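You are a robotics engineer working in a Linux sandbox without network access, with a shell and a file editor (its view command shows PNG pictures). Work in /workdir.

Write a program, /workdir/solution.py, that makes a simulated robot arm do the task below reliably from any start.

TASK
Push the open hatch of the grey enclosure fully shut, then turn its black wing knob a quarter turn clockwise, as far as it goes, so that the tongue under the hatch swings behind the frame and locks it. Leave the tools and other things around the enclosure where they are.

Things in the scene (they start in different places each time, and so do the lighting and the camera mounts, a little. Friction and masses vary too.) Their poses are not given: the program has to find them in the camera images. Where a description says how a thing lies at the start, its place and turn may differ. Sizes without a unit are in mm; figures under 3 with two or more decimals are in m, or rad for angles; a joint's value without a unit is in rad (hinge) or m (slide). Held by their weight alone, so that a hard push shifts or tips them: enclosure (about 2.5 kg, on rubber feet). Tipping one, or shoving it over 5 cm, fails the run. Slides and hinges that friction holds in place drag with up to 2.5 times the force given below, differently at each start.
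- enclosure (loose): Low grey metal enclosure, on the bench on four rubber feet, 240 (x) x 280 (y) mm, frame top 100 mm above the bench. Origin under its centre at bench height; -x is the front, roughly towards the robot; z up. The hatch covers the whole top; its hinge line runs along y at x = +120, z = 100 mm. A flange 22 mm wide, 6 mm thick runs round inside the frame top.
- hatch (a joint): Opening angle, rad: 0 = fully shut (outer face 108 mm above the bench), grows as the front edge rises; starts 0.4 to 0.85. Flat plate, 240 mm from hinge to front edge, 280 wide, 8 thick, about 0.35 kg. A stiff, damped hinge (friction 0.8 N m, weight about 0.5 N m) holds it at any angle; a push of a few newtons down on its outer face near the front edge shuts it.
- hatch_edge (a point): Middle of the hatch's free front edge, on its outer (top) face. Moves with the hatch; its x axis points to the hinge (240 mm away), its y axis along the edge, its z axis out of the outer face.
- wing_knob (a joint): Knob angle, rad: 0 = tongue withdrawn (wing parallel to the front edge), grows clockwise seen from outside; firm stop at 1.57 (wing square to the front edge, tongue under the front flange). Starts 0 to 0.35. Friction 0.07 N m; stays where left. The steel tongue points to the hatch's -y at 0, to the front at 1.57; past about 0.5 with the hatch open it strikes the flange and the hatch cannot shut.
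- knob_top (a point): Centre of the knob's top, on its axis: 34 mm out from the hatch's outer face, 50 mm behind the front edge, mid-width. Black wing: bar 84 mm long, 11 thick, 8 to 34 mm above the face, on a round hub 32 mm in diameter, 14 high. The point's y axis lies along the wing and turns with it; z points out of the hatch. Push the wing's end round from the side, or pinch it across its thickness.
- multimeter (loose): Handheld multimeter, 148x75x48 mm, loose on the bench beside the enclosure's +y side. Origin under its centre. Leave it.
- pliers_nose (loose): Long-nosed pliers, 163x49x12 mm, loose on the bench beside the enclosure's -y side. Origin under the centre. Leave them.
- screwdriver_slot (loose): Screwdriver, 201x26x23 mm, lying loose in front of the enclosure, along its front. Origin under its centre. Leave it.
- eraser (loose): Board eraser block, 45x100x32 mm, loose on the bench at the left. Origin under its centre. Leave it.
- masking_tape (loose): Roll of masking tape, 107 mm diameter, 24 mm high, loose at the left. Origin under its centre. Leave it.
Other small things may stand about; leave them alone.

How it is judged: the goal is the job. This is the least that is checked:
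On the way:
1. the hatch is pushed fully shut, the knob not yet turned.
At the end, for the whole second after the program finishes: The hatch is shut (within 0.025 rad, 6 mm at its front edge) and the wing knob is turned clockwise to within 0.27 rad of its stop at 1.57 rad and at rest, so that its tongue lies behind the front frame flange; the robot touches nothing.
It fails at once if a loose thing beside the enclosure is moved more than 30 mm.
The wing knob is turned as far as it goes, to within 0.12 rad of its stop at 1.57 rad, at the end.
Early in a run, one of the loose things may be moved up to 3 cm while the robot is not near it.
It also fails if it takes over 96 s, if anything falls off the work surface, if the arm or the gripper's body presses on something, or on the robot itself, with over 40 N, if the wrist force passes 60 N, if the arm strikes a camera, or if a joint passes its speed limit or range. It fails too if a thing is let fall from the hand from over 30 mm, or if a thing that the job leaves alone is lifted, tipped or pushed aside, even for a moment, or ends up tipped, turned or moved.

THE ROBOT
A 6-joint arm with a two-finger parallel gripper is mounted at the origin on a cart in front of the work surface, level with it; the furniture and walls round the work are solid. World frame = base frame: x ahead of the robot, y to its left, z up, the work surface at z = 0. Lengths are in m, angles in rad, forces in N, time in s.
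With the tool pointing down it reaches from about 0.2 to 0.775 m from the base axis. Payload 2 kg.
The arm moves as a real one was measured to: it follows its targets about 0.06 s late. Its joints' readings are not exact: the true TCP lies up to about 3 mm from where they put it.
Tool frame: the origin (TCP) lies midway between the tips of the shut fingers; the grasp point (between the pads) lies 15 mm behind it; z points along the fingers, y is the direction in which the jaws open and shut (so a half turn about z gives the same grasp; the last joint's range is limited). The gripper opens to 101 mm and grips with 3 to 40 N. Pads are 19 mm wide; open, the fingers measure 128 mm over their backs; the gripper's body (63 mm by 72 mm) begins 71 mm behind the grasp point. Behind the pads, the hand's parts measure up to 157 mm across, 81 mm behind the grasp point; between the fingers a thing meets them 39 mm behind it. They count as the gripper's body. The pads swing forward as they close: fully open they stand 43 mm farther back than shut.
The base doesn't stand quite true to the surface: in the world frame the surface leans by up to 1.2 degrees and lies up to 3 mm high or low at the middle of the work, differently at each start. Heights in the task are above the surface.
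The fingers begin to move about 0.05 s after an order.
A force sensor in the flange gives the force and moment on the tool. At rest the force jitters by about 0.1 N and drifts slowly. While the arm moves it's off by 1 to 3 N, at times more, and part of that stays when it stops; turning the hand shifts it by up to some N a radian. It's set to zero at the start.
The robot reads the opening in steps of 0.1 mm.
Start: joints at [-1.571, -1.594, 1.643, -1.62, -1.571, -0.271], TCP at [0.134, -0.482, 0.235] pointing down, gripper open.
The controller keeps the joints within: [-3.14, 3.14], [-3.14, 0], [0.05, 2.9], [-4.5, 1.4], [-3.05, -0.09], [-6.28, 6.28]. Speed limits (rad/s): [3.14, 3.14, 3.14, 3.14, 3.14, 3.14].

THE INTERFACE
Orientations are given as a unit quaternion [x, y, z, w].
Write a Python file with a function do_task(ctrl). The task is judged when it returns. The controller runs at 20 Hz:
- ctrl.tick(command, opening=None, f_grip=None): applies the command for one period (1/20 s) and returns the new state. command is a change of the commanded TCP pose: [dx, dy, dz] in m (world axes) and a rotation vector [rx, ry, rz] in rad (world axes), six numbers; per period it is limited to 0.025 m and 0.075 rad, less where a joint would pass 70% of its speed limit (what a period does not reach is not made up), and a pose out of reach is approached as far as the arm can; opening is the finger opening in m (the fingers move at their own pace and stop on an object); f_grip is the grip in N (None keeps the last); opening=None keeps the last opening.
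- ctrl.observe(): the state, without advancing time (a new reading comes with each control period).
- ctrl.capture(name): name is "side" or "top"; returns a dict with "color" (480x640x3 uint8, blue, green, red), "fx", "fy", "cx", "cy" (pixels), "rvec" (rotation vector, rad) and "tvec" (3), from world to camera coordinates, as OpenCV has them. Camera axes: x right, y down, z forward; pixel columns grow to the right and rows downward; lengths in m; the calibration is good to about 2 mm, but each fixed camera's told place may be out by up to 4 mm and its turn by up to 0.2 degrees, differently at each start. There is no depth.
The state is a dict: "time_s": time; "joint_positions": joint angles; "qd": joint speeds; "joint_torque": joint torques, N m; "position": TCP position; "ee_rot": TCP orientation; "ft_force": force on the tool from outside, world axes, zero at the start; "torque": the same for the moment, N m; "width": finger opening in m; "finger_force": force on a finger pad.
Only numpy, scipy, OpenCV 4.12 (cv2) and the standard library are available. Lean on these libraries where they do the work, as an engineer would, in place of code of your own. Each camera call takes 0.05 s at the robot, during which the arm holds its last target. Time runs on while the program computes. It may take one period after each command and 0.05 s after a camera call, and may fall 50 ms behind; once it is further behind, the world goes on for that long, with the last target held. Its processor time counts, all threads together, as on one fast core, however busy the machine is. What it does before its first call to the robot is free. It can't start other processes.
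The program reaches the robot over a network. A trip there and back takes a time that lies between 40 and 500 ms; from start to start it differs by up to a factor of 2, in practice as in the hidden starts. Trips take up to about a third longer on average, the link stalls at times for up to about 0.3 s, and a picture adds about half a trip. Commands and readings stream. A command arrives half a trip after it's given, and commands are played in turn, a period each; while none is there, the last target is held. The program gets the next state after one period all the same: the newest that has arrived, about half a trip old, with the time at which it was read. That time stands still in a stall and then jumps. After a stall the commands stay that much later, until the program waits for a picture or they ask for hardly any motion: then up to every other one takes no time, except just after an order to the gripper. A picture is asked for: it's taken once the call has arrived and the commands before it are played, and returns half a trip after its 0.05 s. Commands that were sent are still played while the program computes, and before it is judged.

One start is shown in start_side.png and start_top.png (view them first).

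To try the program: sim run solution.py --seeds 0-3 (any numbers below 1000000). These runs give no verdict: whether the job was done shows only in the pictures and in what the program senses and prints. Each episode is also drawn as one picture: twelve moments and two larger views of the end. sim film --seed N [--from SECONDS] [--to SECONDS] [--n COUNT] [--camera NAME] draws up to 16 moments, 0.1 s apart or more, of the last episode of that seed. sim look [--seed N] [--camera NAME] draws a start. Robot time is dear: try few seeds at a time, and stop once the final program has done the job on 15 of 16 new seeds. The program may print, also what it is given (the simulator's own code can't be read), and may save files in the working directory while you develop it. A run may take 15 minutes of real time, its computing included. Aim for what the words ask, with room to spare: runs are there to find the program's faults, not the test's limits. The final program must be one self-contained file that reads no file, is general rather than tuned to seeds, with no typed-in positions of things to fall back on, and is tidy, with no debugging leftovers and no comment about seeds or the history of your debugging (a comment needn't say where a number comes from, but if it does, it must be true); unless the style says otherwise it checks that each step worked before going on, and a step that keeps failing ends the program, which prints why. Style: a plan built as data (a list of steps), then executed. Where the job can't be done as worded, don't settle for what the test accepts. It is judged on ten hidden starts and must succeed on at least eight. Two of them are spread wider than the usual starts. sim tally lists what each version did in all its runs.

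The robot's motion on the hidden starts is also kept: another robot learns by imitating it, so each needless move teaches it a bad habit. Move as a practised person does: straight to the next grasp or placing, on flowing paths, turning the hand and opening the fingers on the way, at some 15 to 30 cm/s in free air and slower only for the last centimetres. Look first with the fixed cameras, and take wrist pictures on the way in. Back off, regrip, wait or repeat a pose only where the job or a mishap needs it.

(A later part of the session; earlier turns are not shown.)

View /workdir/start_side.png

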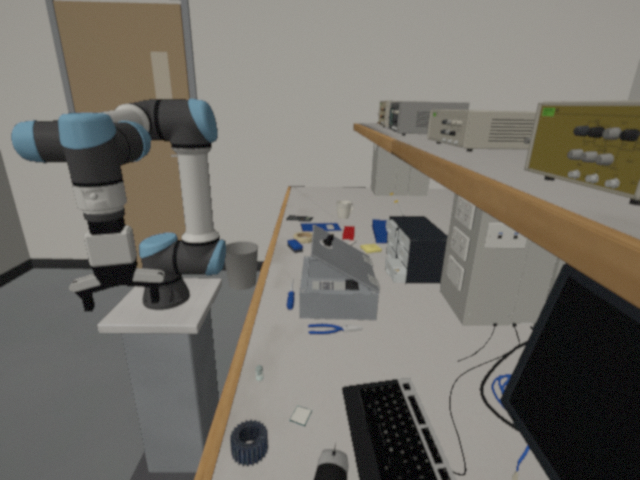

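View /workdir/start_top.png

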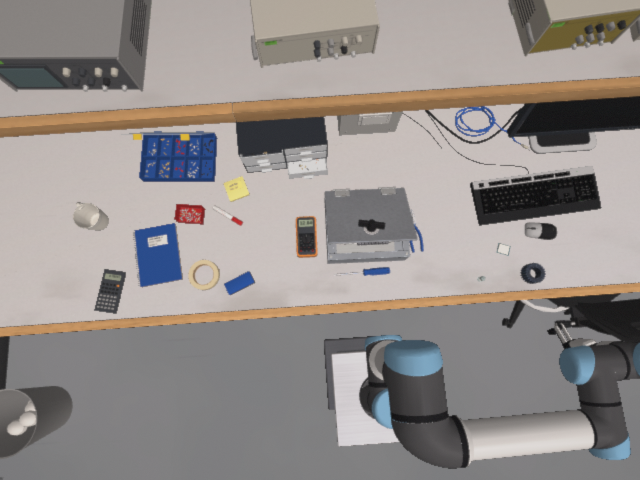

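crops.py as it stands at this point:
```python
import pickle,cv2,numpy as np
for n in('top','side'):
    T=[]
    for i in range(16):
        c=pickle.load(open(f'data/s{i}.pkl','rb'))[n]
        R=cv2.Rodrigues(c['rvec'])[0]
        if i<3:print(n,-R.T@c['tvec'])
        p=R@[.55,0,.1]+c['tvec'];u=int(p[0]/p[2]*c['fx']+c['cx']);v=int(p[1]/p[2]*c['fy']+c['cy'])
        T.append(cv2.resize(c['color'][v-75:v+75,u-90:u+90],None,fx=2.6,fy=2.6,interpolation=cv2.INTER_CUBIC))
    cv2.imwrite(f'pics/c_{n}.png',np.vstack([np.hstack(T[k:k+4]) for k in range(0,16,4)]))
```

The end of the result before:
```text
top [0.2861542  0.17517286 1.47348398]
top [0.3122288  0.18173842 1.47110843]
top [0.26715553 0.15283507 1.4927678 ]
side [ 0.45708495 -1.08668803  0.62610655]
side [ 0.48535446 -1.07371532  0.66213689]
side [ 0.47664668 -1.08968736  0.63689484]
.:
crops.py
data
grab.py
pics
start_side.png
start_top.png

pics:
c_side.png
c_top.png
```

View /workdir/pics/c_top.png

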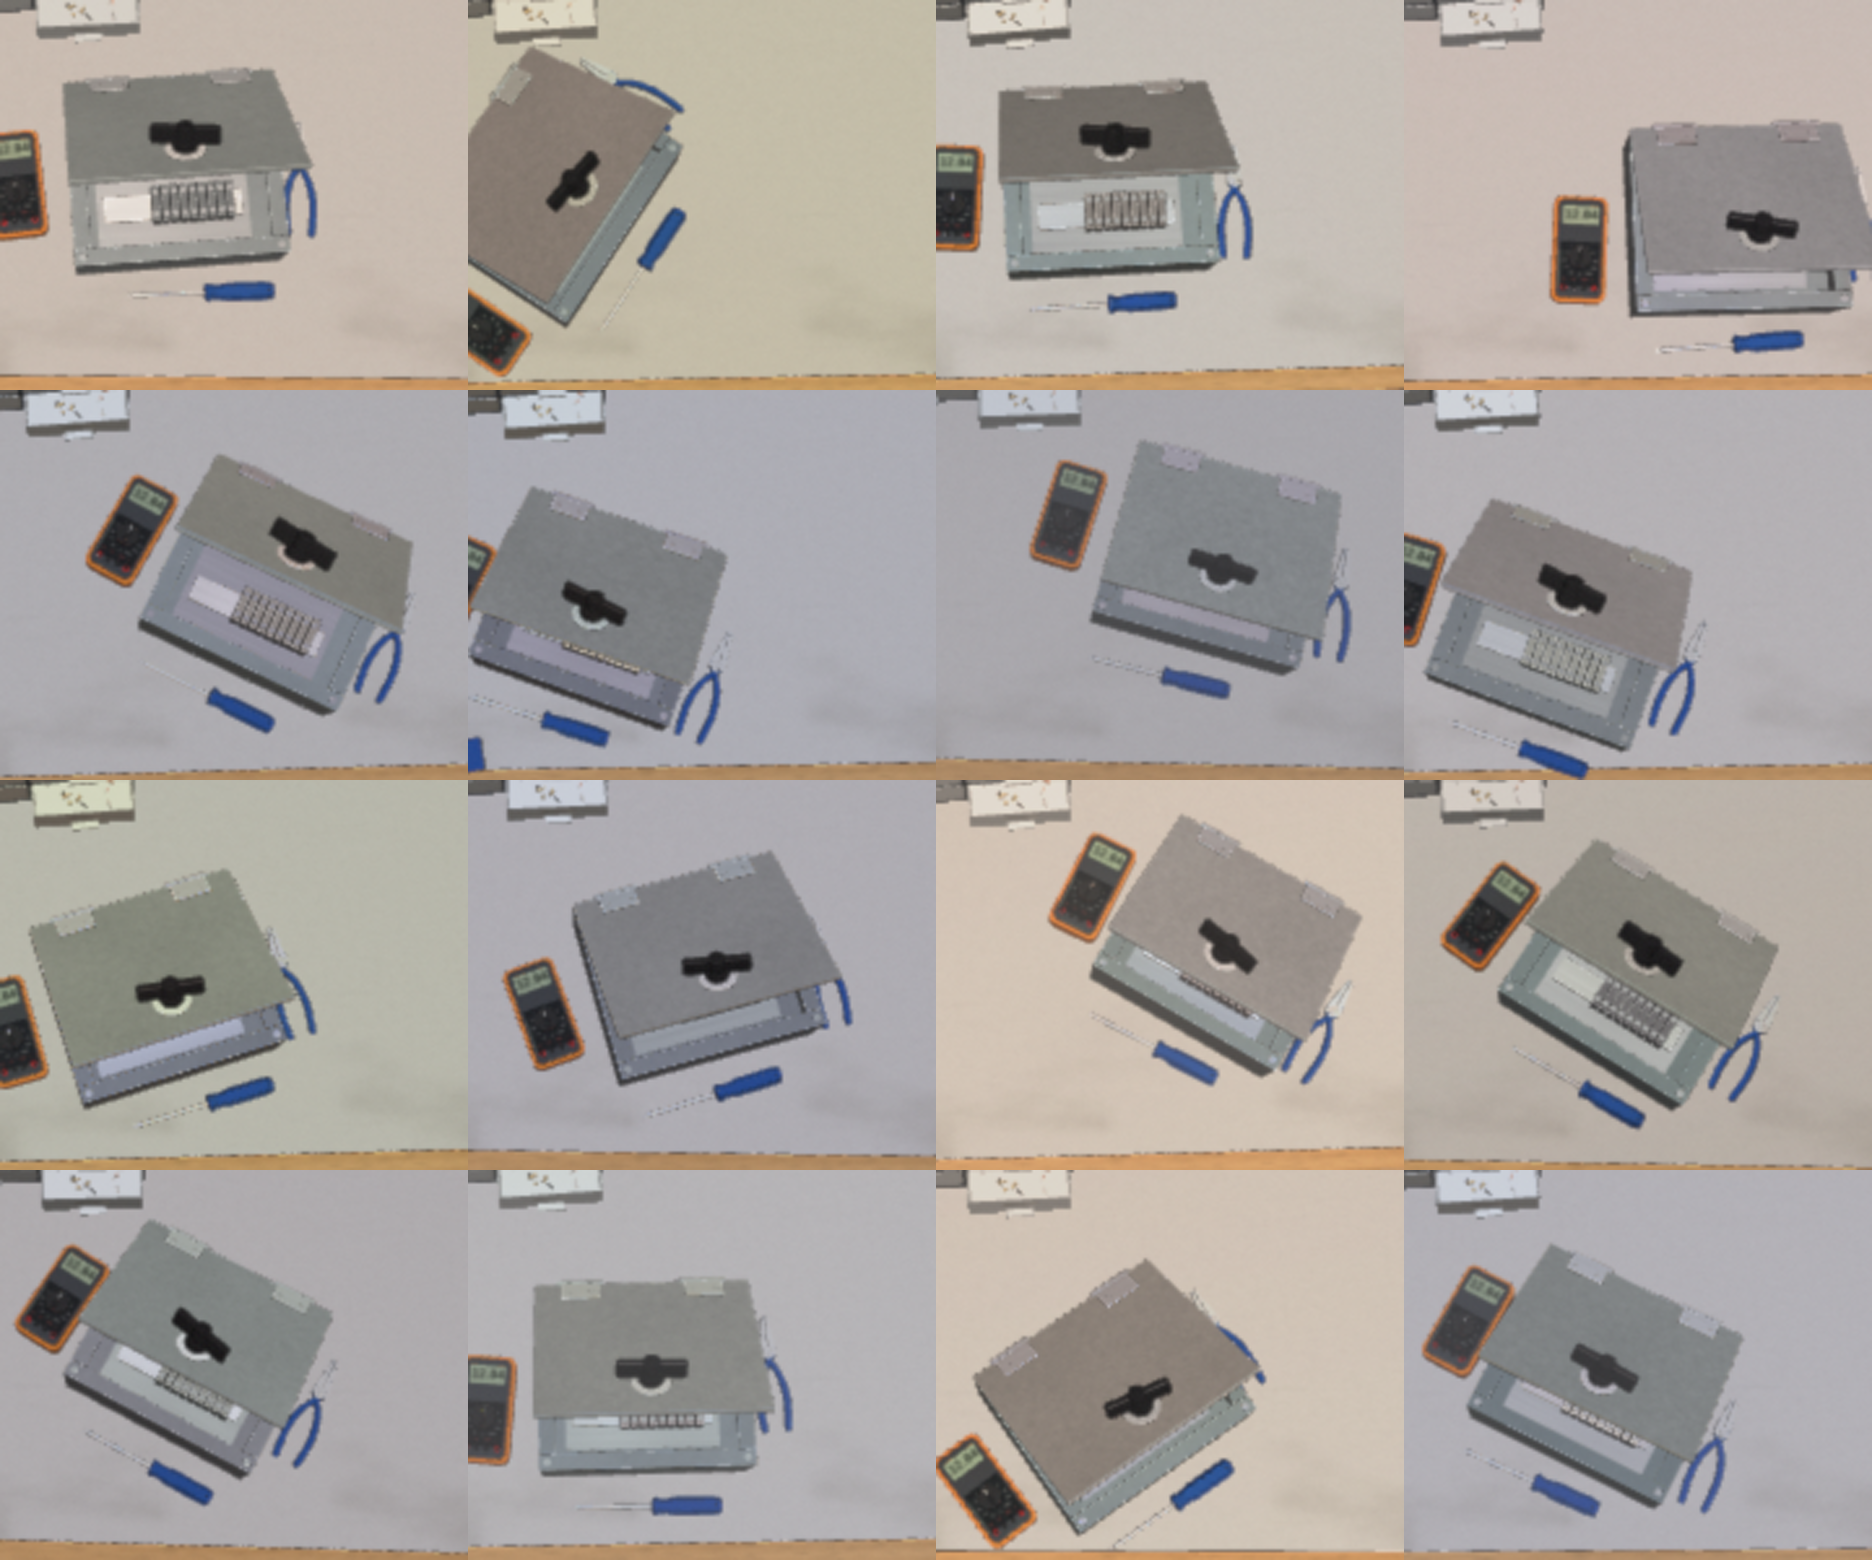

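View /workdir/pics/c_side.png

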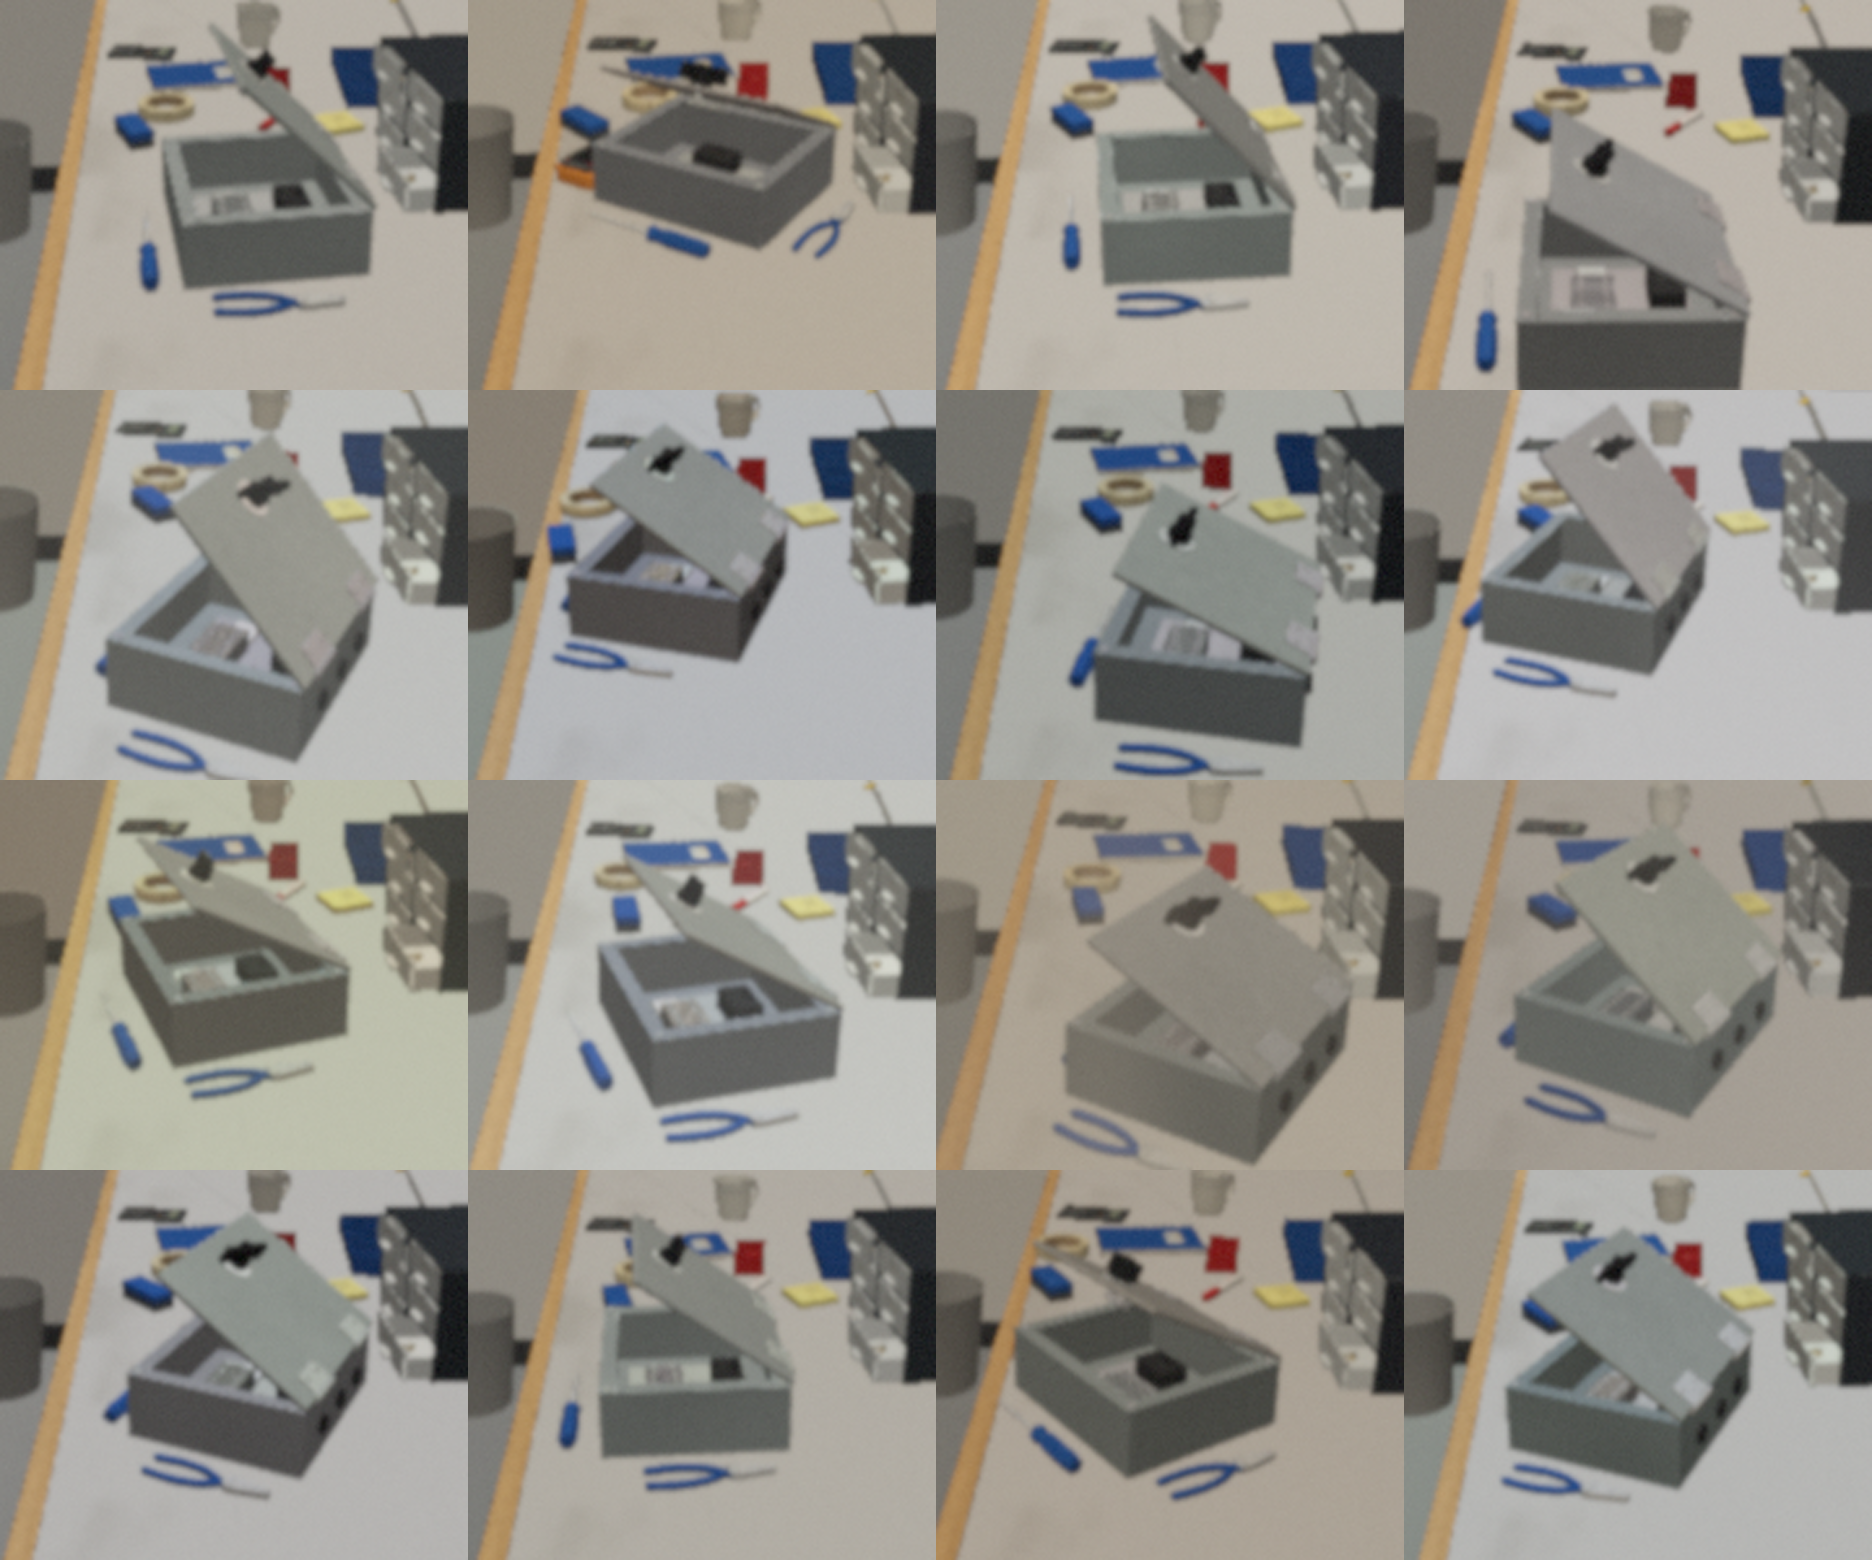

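```bash
cd /workdir; cat > vis.py <<'E'
"""Shut the enclosure's hatch and lock it with its wing knob.

The enclosure is found by fitting its known shape to both fixed cameras. The shut fingers
push the hatch down along its arc; then they pinch the wing and turn it to its stop.
"""
from dataclasses import dataclass, replace
from itertools import product

import cv2
import numpy as np
from scipy.interpolate import BPoly
from scipy.ndimage import map_coordinates
from scipy.optimize import least_squares
from scipy.spatial.transform import Rotation

# The enclosure (m, rad).
DEPTH, WIDTH, FRAME_TOP, FEET = 0.240, 0.280, 0.100, 0.005
HATCH_THICKNESS = 0.008
KNOB_FROM_HINGE = 0.190
WING_LENGTH, WING_THICKNESS, WING_BOTTOM, WING_TOP = 0.084, 0.011, 0.008, 0.034
HUB_TOP = 0.014
KNOB_STOP = 1.57

UP = np.array([0.0, 0.0, 1.0])


class StepFailed(Exception):
    """A step did not have its effect; the message says why."""


# ---------------------------------------------------------------- geometry

@dataclass(frozen=True)
class Enclosure:
    """Pose of the enclosure and the angles of its two joints."""
    x: float = 0.0
    y: float = 0.0
    z: float = 0.0
    yaw: float = 0.0
    lean_x: float = 0.0
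    lean_y: float = 0.0
    hatch: float = 0.0
    knob: float = 0.0

    def body_frame(self):
        turn = Rotation.from_euler("zyx", [self.yaw, self.lean_y, self.lean_x])
        return turn.as_matrix(), np.array([self.x, self.y, self.z])

    def hatch_frame(self):
        """Origin mid-hinge, x from the front edge to the hinge, z out of the outer face."""
        axes, origin = self.body_frame()
        swing = Rotation.from_rotvec([0.0, self.hatch, 0.0]).as_matrix()
        return axes @ swing, origin + axes @ [DEPTH / 2, 0.0, FRAME_TOP]

    def on_hatch(self, from_hinge, sideways, height):
        """World point at a height above the hatch's outer face."""
        axes, origin = self.hatch_frame()
        return origin + axes @ [-from_hinge, sideways, HATCH_THICKNESS + height]

    def on_wing(self, along, height):
        """World point in the wing's mid-plane, at a distance along it from the knob's axis."""
        return self.on_hatch(KNOB_FROM_HINGE - along * np.sin(self.knob),
                             along * np.cos(self.knob), height)

    def blocks(self):
        return (Block(*self.body_frame(), np.array([[-DEPTH / 2, -WIDTH / 2, FEET],
                                                    [DEPTH / 2, WIDTH / 2, FRAME_TOP]])),
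                Block(*self.hatch_frame(), np.array([[-DEPTH, -WIDTH / 2, 0.0],
                                                     [0.0, WIDTH / 2, HATCH_THICKNESS]])))


def cube_edge_samples(per_edge=14):
    """Points on the unit cube's edges, each with its edge's direction and two face normals."""
    rows = []
    for axis, a, b in product(range(3), (0, 1), (0, 1)):
        along, first, second = np.roll(np.eye(3), -axis, axis=0)
        for s in np.linspace(0.1, 0.9, per_edge // 2 if axis == 2 else per_edge):
            rows.append([s * along + a * first + b * second, along,
                         (2 * a - 1) * first, (2 * b - 1) * second])
    return np.array(rows).transpose(1, 0, 2)


EDGE_POINTS, EDGE_DIRECTIONS, *EDGE_FACES = cube_edge_samples()


@dataclass
class Block:
    """A cuboid: its frame, and its lower and upper corner in that frame."""
    axes: np.ndarray
    origin: np.ndarray
    corners: np.ndarray

    def local_edge_points(self):
        return self.corners[0] + EDGE_POINTS * (self.corners[1] - self.corners[0])

    def edge_points(self):
        return self.local_edge_points() @ self.axes.T + self.origin

    def faces_seen(self, eye):
        """How many of the two faces at each edge point are turned to the eye."""
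        rays = (eye - self.origin) @ self.axes - self.local_edge_points()
        return sum(((rays * normal).sum(1) > 0).astype(int) for normal in EDGE_FACES)

    def hides(self, points, eye):
        rays = (points - eye) @ self.axes
        cuts = (self.corners[:, None] - (eye - self.origin) @ self.axes) / (rays + 1e-12)
        enter, leave = cuts.min(0).max(1), cuts.max(0).min(1)
        return (enter < leave) & (enter < 1.0)


# ---------------------------------------------------------------- vision

class View:
    """One picture with its calibration."""

    def __init__(self, shot):
        self.image = cv2.GaussianBlur(shot["color"].astype(np.float32), (0, 0), 0.6)
        self.grey = cv2.cvtColor(shot["color"], cv2.COLOR_BGR2GRAY).astype(np.float32)
        self.focal = np.array([shot["fx"], shot["fy"]])
        self.centre = np.array([shot["cx"], shot["cy"]])
        self.axes = Rotation.from_rotvec(np.ravel(shot["rvec"])).as_matrix()
        self.eye = -self.axes.T @ np.ravel(shot["tvec"])

    def project(self, points):
        local = (points - self.eye) @ self.axes.T
        return local[..., :2] / local[..., 2:] * self.focal + self.centre

    def onto_plane(self, pixels, point, normal):
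        rays = np.c_[(pixels - self.centre) / self.focal, np.ones(len(pixels))] @ self.axes
        return self.eye + rays * ((point - self.eye) @ normal / (rays @ normal))[:, None]

    def contrast(self, pixels, normals, offsets):
        """Colour gradient across each edge point, at the given offsets along its normal."""
        def colours(shift):
            grid = pixels[:, None] + normals[:, None] * (offsets + shift)[:, None]
            return cv2.remap(self.image, grid.astype(np.float32), None, cv2.INTER_CUBIC,
                             borderMode=cv2.BORDER_REPLICATE)
        return np.linalg.norm(colours(0.5) - colours(-0.5), axis=2)


def edge_points(box):
    return np.vstack([block.edge_points() for block in box.blocks()])


def visible_edges(box, view):
    """Which edge points the view shows, their pixels, and the edges' normals in the picture."""
    body, hatch = box.blocks()
    on_body, on_hatch = body.edge_points(), hatch.edge_points()
    hatch_outline = (hatch.faces_seen(view.eye) == 1) & (EDGE_DIRECTIONS[:, 2] == 0)
    seen = np.r_[(body.faces_seen(view.eye) > 0) & ~hatch.hides(on_body, view.eye),
                 hatch_outline & ~body.hides(on_hatch, view.eye)]
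    points = np.vstack([on_body, on_hatch])[seen]
    directions = np.vstack([EDGE_DIRECTIONS @ block.axes.T for block in (body, hatch)])[seen]
    pixels = view.project(points)
    normals = (view.project(points + 1e-3 * directions) - pixels)[:, ::-1] * [1, -1]
    return seen, pixels, normals / np.linalg.norm(normals, axis=1, keepdims=True)


def edge_score(box, views):
    """From 0 to 1: how much contrast the pictures have near the model's edges."""
    scores = []
    for view in views:
        _, pixels, normals = visible_edges(box, view)
        contrast = view.contrast(pixels, normals, np.array([-1.5, 0.0, 1.5])).max(1)
        scores.append(np.tanh(contrast / 15).mean())
    return np.mean(scores)


def wing_blobs(view):
    """Pixels of each dark patch of about the wing's size in the top view."""
    surround = cv2.morphologyEx(view.grey, cv2.MORPH_CLOSE,
                                cv2.getStructuringElement(cv2.MORPH_ELLIPSE, (19, 19)))
    blobs = []
    for darkness in (0.55, 0.4, 0.7):
        mask = (view.grey < darkness * surround).astype(np.uint8)
        _, labels, stats, centres = cv2.connectedComponentsWithStats(mask)
        area = stats[:, cv2.CC_STAT_AREA]
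        for label in np.flatnonzero((area > 80) & (area < 450)):
            if any(np.linalg.norm(blob.mean(0) - centres[label]) < 4 for blob in blobs):
                continue
            pixels = np.argwhere(labels == label)[:, ::-1]
            flat = view.onto_plane(pixels, UP * (FRAME_TOP + KNOB_FROM_HINGE / 2), UP)
            short, long = sorted(cv2.minAreaRect(flat[:, :2].astype(np.float32))[1])
            if 0.8 < long / WING_LENGTH < 1.25 and 0.02 < short < 0.05:
                blobs.append(pixels)
    return blobs


def wing_angle(box, view, blob):
    """Knob angle at which the wing lies along the blob."""
    axes, _ = box.hatch_frame()
    middle = box.on_wing(0.0, (WING_BOTTOM + WING_TOP) / 2)
    line = cv2.fitLine(blob.astype(np.float32), cv2.DIST_L2, 0, 0.01, 0.01).ravel()
    ends = view.onto_plane(line[2:] + np.outer([-5, 5], line[:2]), middle, axes[:, 2])
    along = (ends[1] - ends[0]) @ axes
    return (np.arctan2(along[0], along[1]) + np.pi / 4) % np.pi - np.pi / 4


def poses_under_wing(view, blob):
    """Starting poses of the enclosure that would put its wing on the blob."""
    for hatch in np.arange(0.3, 1.0, 0.06):
        level = Enclosure(hatch=hatch).on_wing(0.0, WING_TOP / 2)
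        flat = view.onto_plane(blob, level, UP)[:, :2]
        line = cv2.fitLine(flat.astype(np.float32), cv2.DIST_L2, 0, 0.01, 0.01).ravel()
        for flip, skew in product((0.0, np.pi), np.arange(-0.15, 0.5, 0.06)):
            yaw = (np.arctan2(-line[0], line[1]) + flip + skew + np.pi) % (2 * np.pi) - np.pi
            if abs(yaw) < 1.9:
                x, y = flat.mean(0) - level[0] * np.array([np.cos(yaw), np.sin(yaw)])
                yield Enclosure(x=x, y=y, yaw=yaw, hatch=hatch)


def fit_edges(box, views, reaches=(4.0, 3.0, 2.0, 1.5)):
    """Pull the model's edges onto the pictures'; returns it and the share of edges matched.

    Each picture may slide a little as a whole, which takes up its calibration error.
    """
    names = ("x", "y", "yaw", "hatch", "z", "lean_x", "lean_y")
    spread = np.r_[0.003, 0.01, 0.01, np.full(2 * len(views), 1.0)]
    values = np.r_[[getattr(box, name) for name in names], np.zeros(2 * len(views))]

    def unpack(values):
        return replace(box, **dict(zip(names, values))), values[len(names):].reshape(-1, 2)

    def misfit(values, matches):
        model, slides = unpack(values)
        points = edge_points(model)
        return np.concatenate([((view.project(points[index]) + slide - found) * normals).sum(1)
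                               for view, slide, (index, found, normals)
                               in zip(views, slides, matches)])

    def residuals(values, matches):
        error = misfit(values, matches)
        return np.r_[error / (1 + (error / 0.5) ** 2) ** 0.4, 0.5 * values[4:] / spread]

    for reach in reaches:
        model, slides = unpack(values)
        offsets = np.arange(-reach, reach + 0.01, 0.125)
        matches, expected = [], 0
        for view, slide in zip(views, slides):
            seen, pixels, normals = visible_edges(model, view)
            contrast = view.contrast(pixels + slide, normals, offsets)
            peak = offsets[contrast.argmax(1)]
            clear = (contrast.max(1) > 5) & (np.abs(peak) < reach)
            found = pixels + slide + normals * peak[:, None]
            matches.append((np.flatnonzero(seen)[clear], found[clear], normals[clear]))
            expected += len(pixels)
        values = least_squares(residuals, values, args=(matches,), x_scale="jac",
                               ftol=1e-3, max_nfev=12).x
    global DBG; DBG=unpack(values)[1]
    return unpack(values)[0], np.sum(np.abs(misfit(values, matches)) < 0.8) / expected


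def find_enclosure(top, side):
    """The best fit over all wing-like patches, and its share of matched edges."""
    views = (top, side)
    guesses = [max(((edge_score(box, views), box, blob) for box in poses_under_wing(top, blob)),
                   key=lambda guess: guess[0]) for blob in wing_blobs(top)]
    if not guesses:
        raise StepFailed("no wing knob shows in the top picture")
    print(sorted(round(g[0],2) for g in guesses))
    _, box, blob = max(guesses, key=lambda guess: guess[0])
    box, matched = fit_edges(box, views)
    return replace(box, knob=wing_angle(box, top, blob)), matched
E
cat > tv.py <<'E'
import pickle,time,vis
from vis import *
T={0:[],1:[]}
for i in range(16):
    d=pickle.load(open(f'data/s{i}.pkl','rb'));t=time.process_time()
    V=[View(d['top']),View(d['side'])]
    b,m=find_enclosure(*V)
    print(i,{k:round(float(v),3) for k,v in b.__dict__.items()},round(m,2),vis.DBG.round(1).ravel(),round(time.process_time()-t,2))
    for k,(v,n) in enumerate(zip(V,('top','side'))):
        u,w=v.project(np.array([b.x,b.y,.13])).astype(int)-65;S=3.6
        im=cv2.resize(d[n]['color'][w:w+130,u:u+130],None,fx=S,fy=S,interpolation=cv2.INTER_CUBIC)
        P=np.vstack([visible_edges(b,v)[1],v.project(np.array([b.on_wing(a,WING_TOP) for a in(-.042,0,.042)]))])+vis.DBG[k]
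        for p in P: cv2.circle(im,tuple(np.round((p-[u,w]+.5)*S-.5).astype(int).tolist()),1,(0,0,255),-1)
        T[k].append(im)
for k,n in enumerate(('top','side')):cv2.imwrite(f'pics/c_{n}.png',np.vstack([np.hstack(T[k][j:j+4]) for j in range(0,16,4)]))
E
python3 tv.py
```

View /workdir/pics/c_top.png

View /workdir/pics/c_side.png

```text
[np.float32(0.22), np.float32(0.29), np.float32(0.37), np.float32(0.41), np.float32(0.41), np.float32(0.44), np.float32(0.46), np.float32(0.47), np.float32(0.48), np.float32(0.55), np.float32(0.75), np.float32(0.96)]
0 {'x': 0.588, 'y': 0.083, 'z': -0.001, 'yaw': 0.073, 'lean_x': 0.006, 'lean_y': -0.007, 'hatch': 0.8, 'knob': 0.226} 0.75 [ 0.6 -0.6 -0.2  0.2] 2.13
[np.float32(0.23), np.float32(0.27), np.float32(0.27), np.float32(0.3), np.float32(0.34), np.float32(0.43), np.float32(0.47), np.float32(0.47), np.float32(0.5), np.float32(0.51), np.float32(0.93)]
1 {'x': 0.573, 'y': 0.205, 'z': -0.003, 'yaw': 0.967, 'lean_x': 0.001, 'lean_y': 0.005, 'hatch': 0.478, 'knob': 0.129} 0.62 [1.2 0.6 1.1 0.9] 2.09
[np.float32(0.22), np.float32(0.26), np.float32(0.31), np.float32(0.35), np.float32(0.39), np.float32(0.41), np.float32(0.44), np.float32(0.54), np.float32(0.6), np.float32(0.61), np.float32(0.69), np.float32(0.97)]
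2 {'x': 0.578, 'y': 0.086, 'z': -0.003, 'yaw': 0.021, 'lean_x': 0.01, 'lean_y': -0.009, 'hatch': 0.842, 'knob': 0.261} 0.83 [ 0.6 -0.6 -0.5 -0.4] 2.32
[np.float32(0.15), np.float32(0.27), np.float32(0.28), np.float32(0.3), np.float32(0.32), np.float32(0.37), np.float32(0.43), np.float32(0.46), np.float32(0.5), np.float32(0.53), np.float32(0.95)]
3 {'x': 0.525, 'y': -0.127, 'z': -0.001, 'yaw': 0.015, 'lean_x': -0.018, 'lean_y': -0.009, 'hatch': 0.513, 'knob': 0.23} 0.75 [1.3 0.4 0.2 1.1] 1.96
[np.float32(0.23), np.float32(0.23), np.float32(0.28), np.float32(0.28), np.float32(0.29), np.float32(0.33), np.float32(0.37), np.float32(0.41), np.float32(0.44), np.float32(0.44), np.float32(0.48), np.float32(0.48), np.float32(0.5), np.float32(0.93)]
4 {'x': 0.559, 'y': -0.051, 'z': -0.002, 'yaw': -0.473, 'lean_x': -0.003, 'lean_y': 0.004, 'hatch': 0.842, 'knob': 0.334} 0.77 [0.6 0.6 0.3 0.3] 2.62
[np.float32(0.15), np.float32(0.21), np.float32(0.26), np.float32(0.3), np.float32(0.35), np.float32(0.43), np.float32(0.47), np.float32(0.47), np.float32(0.58), np.float32(0.58), np.float32(0.96)]
5 {'x': 0.53, 'y': 0.146, 'z': -0.0, 'yaw': -0.365, 'lean_x': 0.002, 'lean_y': 0.001, 'hatch': 0.565, 'knob': 0.196} 0.7 [ 1.6  0.1  0.1 -0.4] 2.21
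[np.float32(0.14), np.float32(0.25), np.float32(0.27), np.float32(0.28), np.float32(0.3), np.float32(0.33), np.float32(0.37), np.float32(0.41), np.float32(0.42), np.float32(0.46), np.float32(0.47), np.float32(0.55), np.float32(0.89)]
6 {'x': 0.596, 'y': -0.055, 'z': 0.0, 'yaw': -0.25, 'lean_x': 0.001, 'lean_y': 0.005, 'hatch': 0.429, 'knob': 0.055} 0.75 [ 1.   0.1  0.6 -0.3] 2.52
[np.float32(0.22), np.float32(0.23), np.float32(0.29), np.float32(0.34), np.float32(0.35), np.float32(0.41), np.float32(0.42), np.float32(0.44), np.float32(0.45), np.float32(0.48), np.float32(0.53), np.float32(0.57), np.float32(0.63), np.float32(0.94)]
7 {'x': 0.502, 'y': 0.111, 'z': -0.001, 'yaw': -0.369, 'lean_x': 0.014, 'lean_y': -0.008, 'hatch': 0.845, 'knob': 0.323} 0.71 [ 0.7 -0.4 -0.2 -0.1] 2.88
[np.float32(0.2), np.float32(0.26), np.float32(0.31), np.float32(0.38), np.float32(0.45), np.float32(0.47), np.float32(0.49), np.float32(0.51), np.float32(0.56), np.float32(0.58), np.float32(0.94)]
8 {'x': 0.541, 'y': 0.108, 'z': 0.0, 'yaw': 0.278, 'lean_x': -0.015, 'lean_y': -0.007, 'hatch': 0.528, 'knob': 0.21} 0.71 [ 1.4 -0.1  0.3  0. ] 2.11
[np.float32(0.15), np.float32(0.24), np.float32(0.25), np.float32(0.27), np.float32(0.29), np.float32(0.3), np.float32(0.37), np.float32(0.47), np.float32(0.49), np.float32(0.54), np.float32(0.54), np.float32(0.55), np.float32(0.56), np.float32(0.93)]
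9 {'x': 0.563, 'y': 0.013, 'z': 0.001, 'yaw': 0.269, 'lean_x': -0.026, 'lean_y': -0.007, 'hatch': 0.555, 'knob': 0.237} 0.63 [ 1.5 -1.4 -0.8  1. ] 2.64
[np.float32(0.15), np.float32(0.23), np.float32(0.23), np.float32(0.28), np.float32(0.32), np.float32(0.4), np.float32(0.42), np.float32(0.42), np.float32(0.42), np.float32(0.43), np.float32(0.89)]
10 {'x': 0.596, 'y': -0.069, 'z': -0.002, 'yaw': -0.558, 'lean_x': 0.009, 'lean_y': 0.01, 'hatch': 0.473, 'knob': 0.279} 0.69 [ 1.5 -0.2 -0.3 -0.1] 2.08
[np.float32(0.14), np.float32(0.23), np.float32(0.27), np.float32(0.27), np.float32(0.31), np.float32(0.36), np.float32(0.44), np.float32(0.44), np.float32(0.46), np.float32(0.48), np.float32(0.85)]
11 {'x': 0.564, 'y': 0.011, 'z': -0.002, 'yaw': -0.548, 'lean_x': -0.002, 'lean_y': -0.014, 'hatch': 0.705, 'knob': 0.177} 0.74 [ 2.4  1.   0.5 -0.4] 1.94
[np.float32(0.2), np.float32(0.27), np.float32(0.3), np.float32(0.31), np.float32(0.37), np.float32(0.38), np.float32(0.51), np.float32(0.51), np.float32(0.56), np.float32(0.57), np.float32(0.57), np.float32(0.94)]
12 {'x': 0.58, 'y': 0.057, 'z': -0.0, 'yaw': -0.469, 'lean_x': -0.005, 'lean_y': -0.018, 'hatch': 0.615, 'knob': 0.356} 0.74 [ 1.6 -0.4 -0.4 -0.1] 2.28
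[np.float32(0.21), np.float32(0.23), np.float32(0.24), np.float32(0.28), np.float32(0.31), np.float32(0.32), np.float32(0.44), np.float32(0.55), np.float32(0.55), np.float32(0.55), np.float32(0.9)]
13 {'x': 0.537, 'y': 0.082, 'z': -0.0, 'yaw': 0.011, 'lean_x': -0.003, 'lean_y': 0.002, 'hatch': 0.65, 'knob': 0.04} 0.71 [ 1.  -1.4 -1.  -0.5] 2.02
[np.float32(0.22), np.float32(0.24), np.float32(0.3), np.float32(0.32), np.float32(0.37), np.float32(0.4), np.float32(0.4), np.float32(0.49), np.float32(0.56), np.float32(0.91)]
14 {'x': 0.514, 'y': 0.082, 'z': 0.0, 'yaw': 0.612, 'lean_x': -0.012, 'lean_y': -0.023, 'hatch': 0.528, 'knob': 0.219} 0.66 [1.8 0.  0.4 1.6] 1.33
[np.float32(0.16), np.float32(0.25), np.float32(0.3), np.float32(0.32), np.float32(0.34), np.float32(0.34), np.float32(0.35), np.float32(0.4), np.float32(0.41), np.float32(0.44), np.float32(0.48), np.float32(0.51), np.float32(0.53), np.float32(0.62), np.float32(0.93)]
15 {'x': 0.547, 'y': 0.052, 'z': -0.004, 'yaw': -0.48, 'lean_x': 0.012, 'lean_y': -0.001, 'hatch': 0.576, 'knob': 0.093} 0.68 [1.5 0.3 0.3 0.6] 1.8
```

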